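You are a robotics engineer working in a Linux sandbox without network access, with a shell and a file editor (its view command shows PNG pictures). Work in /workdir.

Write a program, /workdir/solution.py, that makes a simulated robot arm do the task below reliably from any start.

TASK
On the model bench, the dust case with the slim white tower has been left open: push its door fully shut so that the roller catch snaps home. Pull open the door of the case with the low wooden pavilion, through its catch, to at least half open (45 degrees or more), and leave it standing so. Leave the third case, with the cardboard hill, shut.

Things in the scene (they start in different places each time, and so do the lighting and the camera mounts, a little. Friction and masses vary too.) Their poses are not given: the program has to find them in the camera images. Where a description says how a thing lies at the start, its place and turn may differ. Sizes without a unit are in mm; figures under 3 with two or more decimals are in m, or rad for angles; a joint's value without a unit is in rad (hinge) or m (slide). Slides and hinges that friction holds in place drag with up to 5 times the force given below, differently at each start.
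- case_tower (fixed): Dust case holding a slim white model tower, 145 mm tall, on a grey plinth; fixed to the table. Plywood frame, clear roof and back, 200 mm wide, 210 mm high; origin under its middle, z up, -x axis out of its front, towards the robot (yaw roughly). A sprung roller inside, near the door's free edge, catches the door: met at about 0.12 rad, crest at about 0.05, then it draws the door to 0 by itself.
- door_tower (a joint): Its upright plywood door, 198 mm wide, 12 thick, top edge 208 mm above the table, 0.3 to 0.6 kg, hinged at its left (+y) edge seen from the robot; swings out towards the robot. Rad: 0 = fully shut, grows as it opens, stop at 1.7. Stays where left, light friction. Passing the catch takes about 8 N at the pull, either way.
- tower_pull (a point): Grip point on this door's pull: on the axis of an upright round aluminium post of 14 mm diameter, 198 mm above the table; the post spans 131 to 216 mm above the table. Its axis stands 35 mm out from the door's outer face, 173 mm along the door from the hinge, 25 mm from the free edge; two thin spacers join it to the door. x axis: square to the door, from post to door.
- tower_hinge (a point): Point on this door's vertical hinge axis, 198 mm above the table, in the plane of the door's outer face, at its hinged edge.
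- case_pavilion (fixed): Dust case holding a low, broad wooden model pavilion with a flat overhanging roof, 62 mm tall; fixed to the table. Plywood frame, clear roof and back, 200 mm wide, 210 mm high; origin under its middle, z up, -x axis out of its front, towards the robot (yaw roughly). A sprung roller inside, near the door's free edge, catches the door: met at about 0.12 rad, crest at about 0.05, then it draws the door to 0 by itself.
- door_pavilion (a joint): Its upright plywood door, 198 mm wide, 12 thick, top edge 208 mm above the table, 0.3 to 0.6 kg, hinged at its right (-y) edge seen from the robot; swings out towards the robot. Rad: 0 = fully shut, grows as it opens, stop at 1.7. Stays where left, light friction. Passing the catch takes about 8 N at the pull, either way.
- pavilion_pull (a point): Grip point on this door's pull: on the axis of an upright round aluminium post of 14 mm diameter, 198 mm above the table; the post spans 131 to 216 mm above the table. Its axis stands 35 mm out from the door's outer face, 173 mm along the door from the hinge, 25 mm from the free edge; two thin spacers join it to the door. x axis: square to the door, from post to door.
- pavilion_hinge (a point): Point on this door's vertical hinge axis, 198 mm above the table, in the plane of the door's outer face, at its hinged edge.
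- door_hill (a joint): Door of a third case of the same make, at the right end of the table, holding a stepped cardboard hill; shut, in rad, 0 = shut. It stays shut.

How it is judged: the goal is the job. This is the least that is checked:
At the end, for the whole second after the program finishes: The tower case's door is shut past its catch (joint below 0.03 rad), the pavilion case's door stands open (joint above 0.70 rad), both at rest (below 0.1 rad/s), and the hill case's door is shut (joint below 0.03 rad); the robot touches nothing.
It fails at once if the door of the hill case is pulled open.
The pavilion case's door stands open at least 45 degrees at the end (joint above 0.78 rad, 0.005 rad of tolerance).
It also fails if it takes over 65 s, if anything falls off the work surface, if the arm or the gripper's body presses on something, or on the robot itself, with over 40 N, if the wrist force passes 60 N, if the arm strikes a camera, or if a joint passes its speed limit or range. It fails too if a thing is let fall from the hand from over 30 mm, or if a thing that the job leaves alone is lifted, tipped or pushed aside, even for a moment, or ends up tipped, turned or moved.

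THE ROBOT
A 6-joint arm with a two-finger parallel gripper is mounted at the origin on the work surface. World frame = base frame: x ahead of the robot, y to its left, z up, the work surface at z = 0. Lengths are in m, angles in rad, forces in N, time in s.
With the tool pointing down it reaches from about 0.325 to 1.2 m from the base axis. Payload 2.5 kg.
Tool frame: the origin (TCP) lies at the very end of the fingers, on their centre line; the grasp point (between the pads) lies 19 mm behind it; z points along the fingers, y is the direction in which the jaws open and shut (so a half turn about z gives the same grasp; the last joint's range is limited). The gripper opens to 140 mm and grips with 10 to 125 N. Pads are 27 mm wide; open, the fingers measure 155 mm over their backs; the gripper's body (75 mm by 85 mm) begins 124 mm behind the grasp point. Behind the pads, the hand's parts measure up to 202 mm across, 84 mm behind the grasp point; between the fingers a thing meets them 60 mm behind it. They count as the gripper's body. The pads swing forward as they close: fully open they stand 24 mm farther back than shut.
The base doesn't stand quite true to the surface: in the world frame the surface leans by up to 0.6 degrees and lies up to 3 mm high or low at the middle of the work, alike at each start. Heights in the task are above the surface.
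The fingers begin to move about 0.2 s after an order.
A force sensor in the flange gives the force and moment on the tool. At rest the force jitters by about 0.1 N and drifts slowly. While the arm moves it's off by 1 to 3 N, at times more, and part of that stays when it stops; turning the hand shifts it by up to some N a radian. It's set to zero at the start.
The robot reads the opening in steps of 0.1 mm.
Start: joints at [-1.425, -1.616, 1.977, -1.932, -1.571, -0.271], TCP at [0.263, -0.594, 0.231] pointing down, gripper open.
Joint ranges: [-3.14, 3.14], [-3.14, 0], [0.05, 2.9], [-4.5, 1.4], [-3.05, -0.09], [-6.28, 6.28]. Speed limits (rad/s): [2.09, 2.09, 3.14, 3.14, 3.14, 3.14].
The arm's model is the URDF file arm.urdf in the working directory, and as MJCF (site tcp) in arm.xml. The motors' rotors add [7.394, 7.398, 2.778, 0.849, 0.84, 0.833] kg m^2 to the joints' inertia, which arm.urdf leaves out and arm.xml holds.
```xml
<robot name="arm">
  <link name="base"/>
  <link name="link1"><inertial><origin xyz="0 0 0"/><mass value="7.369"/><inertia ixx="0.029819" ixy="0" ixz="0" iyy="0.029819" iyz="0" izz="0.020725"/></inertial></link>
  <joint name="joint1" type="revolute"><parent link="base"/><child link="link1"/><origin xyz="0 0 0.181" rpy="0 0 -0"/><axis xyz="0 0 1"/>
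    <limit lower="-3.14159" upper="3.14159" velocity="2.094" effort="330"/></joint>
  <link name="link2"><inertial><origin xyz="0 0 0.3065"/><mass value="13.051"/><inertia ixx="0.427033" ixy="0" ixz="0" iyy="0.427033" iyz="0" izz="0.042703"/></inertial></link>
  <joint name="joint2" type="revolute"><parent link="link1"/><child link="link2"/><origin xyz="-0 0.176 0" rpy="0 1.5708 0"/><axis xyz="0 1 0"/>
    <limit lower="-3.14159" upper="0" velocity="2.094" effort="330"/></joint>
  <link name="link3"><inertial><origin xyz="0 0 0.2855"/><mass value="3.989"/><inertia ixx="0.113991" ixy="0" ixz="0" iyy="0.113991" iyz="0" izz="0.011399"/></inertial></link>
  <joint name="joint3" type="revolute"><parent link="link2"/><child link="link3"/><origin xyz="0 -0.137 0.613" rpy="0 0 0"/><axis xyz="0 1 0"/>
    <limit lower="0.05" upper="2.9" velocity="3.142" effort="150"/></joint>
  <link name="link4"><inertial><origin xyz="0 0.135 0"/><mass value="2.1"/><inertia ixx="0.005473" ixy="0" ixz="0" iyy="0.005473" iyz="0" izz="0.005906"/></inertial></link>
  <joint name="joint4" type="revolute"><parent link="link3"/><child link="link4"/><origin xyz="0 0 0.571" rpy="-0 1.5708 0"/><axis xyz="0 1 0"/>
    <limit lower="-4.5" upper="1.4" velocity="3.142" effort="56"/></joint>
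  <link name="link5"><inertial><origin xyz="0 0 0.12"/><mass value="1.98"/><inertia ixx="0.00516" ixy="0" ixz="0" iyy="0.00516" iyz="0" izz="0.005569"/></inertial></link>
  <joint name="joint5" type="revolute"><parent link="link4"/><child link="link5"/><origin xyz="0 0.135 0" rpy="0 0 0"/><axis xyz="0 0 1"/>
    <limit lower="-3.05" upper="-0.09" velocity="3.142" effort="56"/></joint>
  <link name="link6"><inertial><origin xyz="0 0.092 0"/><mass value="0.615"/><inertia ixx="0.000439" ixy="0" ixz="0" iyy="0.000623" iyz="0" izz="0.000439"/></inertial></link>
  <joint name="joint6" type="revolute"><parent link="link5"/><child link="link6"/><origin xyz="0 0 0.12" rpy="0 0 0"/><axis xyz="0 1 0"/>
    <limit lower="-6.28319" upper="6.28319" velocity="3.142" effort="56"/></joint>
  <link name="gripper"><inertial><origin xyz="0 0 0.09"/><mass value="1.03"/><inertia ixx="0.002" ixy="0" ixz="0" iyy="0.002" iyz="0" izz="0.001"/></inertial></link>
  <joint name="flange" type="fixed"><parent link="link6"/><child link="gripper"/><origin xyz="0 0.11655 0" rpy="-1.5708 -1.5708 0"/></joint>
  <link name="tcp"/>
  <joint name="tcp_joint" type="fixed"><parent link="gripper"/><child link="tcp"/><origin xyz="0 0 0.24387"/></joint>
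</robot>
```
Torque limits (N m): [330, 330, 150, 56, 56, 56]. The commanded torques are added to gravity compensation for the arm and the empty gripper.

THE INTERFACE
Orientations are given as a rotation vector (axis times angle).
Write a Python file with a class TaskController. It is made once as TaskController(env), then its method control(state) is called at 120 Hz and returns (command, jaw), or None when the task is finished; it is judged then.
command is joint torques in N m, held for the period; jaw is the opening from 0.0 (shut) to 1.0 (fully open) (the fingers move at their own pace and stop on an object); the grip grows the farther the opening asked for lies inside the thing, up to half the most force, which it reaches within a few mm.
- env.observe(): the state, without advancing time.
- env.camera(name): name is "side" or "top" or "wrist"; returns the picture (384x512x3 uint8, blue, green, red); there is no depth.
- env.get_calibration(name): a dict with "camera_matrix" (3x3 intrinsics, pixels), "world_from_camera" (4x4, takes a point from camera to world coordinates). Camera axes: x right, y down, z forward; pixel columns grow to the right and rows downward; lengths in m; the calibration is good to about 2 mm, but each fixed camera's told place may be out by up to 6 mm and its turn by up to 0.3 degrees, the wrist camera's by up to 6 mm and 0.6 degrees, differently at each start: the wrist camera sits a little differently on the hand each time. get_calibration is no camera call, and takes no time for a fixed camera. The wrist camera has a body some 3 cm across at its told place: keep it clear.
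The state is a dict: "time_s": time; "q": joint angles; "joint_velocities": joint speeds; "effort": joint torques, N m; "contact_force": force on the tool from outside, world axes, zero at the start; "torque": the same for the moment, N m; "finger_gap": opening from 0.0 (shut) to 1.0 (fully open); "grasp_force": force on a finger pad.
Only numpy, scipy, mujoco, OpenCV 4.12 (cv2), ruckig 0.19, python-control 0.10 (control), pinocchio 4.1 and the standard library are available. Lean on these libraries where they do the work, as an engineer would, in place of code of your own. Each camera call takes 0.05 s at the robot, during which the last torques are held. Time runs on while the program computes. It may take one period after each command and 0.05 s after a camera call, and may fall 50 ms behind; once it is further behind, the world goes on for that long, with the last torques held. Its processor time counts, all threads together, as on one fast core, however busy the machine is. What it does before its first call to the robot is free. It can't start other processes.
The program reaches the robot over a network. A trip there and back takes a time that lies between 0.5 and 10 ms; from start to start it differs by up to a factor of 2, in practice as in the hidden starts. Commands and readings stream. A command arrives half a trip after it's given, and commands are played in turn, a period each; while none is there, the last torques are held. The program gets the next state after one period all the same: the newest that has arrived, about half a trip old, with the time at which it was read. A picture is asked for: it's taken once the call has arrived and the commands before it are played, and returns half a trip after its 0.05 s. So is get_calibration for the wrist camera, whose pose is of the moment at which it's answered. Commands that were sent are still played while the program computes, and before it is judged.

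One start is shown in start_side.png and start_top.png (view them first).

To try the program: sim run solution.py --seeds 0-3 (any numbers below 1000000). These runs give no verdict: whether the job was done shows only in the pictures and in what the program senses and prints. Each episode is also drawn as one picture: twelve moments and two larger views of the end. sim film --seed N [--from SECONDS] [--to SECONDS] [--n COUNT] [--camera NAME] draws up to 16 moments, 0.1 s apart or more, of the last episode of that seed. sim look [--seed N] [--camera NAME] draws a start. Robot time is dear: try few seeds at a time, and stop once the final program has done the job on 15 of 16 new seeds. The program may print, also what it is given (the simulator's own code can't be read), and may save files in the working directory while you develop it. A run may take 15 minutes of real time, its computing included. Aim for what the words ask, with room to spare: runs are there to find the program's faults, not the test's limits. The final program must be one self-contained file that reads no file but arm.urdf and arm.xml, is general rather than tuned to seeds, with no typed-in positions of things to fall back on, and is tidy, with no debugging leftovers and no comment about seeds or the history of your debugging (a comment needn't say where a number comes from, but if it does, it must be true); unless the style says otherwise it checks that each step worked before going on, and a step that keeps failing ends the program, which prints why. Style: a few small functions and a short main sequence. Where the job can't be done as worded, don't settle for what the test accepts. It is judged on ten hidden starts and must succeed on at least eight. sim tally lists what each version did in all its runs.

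View /workdir/start_side.png

View /workdir/start_top.png

```bash
cd /workdir; ls -la; cat arm.xml; sim --help; nproc
```

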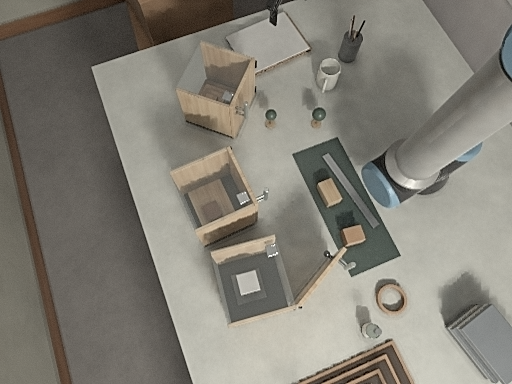

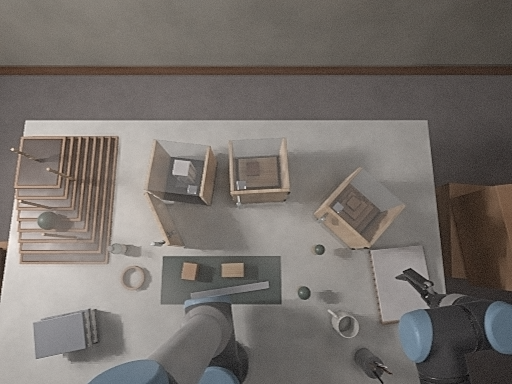

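```text
total 584
drwxr-xr-x  3 agent agent   4096 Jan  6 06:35 .
drwxr-xr-x 23 root  root    4096 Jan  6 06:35 ..
-rw-r--r--  1 agent agent   2862 Jan  1  1970 arm.urdf
-rw-r--r--  1 agent agent   1916 Jan  1  1970 arm.xml
drwxr-xr-x  2 agent agent   4096 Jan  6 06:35 pics
-rw-r--r--  1 agent agent 284990 Jan  1  1970 start_side.png
-rw-r--r--  1 agent agent 288915 Jan  1  1970 start_top.png
<mujoco model="arm">
  <compiler angle="radian" eulerseq="XYZ"/>
  <worldbody>
    <body name="link1" pos="0 0 0.181" euler="0 0 -0">
      <joint name="joint1" axis="0 0 1" range="-3.14159 3.14159" armature="7.39"/>
      <inertial pos="0 0 0" mass="7.369" fullinertia="0.029819 0.029819 0.020725 0 0 0"/>
      <body name="link2" pos="-0 0.176 0" euler="0 1.5708 0">
        <joint name="joint2" axis="0 1 0" range="-3.14159 0" armature="7.4"/>
        <inertial pos="0 0 0.3065" mass="13.051" fullinertia="0.427033 0.427033 0.042703 0 0 0"/>
        <body name="link3" pos="0 -0.137 0.613" euler="0 0 0">
          <joint name="joint3" axis="0 1 0" range="0.05 2.9" armature="2.78"/>
          <inertial pos="0 0 0.2855" mass="3.989" fullinertia="0.113991 0.113991 0.011399 0 0 0"/>
          <body name="link4" pos="0 0 0.571" euler="-0 1.5708 0">
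            <joint name="joint4" axis="0 1 0" range="-4.5 1.4" armature="0.849"/>
            <inertial pos="0 0.135 0" mass="2.1" fullinertia="0.005473 0.005473 0.005906 0 0 0"/>
            <body name="link5" pos="0 0.135 0" euler="0 0 0">
              <joint name="joint5" axis="0 0 1" range="-3.05 -0.09" armature="0.84"/>
              <inertial pos="0 0 0.12" mass="1.98" fullinertia="0.00516 0.00516 0.005569 0 0 0"/>
              <body name="link6" pos="0 0 0.12" euler="0 0 0">
                <joint name="joint6" axis="0 1 0" range="-6.28319 6.28319" armature="0.833"/>
                <inertial pos="0 0.092 0" mass="0.615" fullinertia="0.000439 0.000623 0.000439 0 0 0"/>
                <body name="gripper" pos="0 0.11655 0" euler="-1.5708 -1.5708 0">
                  <inertial pos="0 0 0.090" mass="1.03" diaginertia="0.002 0.002 0.001"/>
                  <site name="tcp" pos="0 0 0.24387"/>
                </body>
              </body>
            </body>
          </body>
        </body>
      </body>
    </body>
  </worldbody>
</mujoco>usage: sim [-h] {run,look,film,tally} ...

positional arguments:
  {run,look,film,tally}

options:
  -h, --help            show this help message and exit
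4
```

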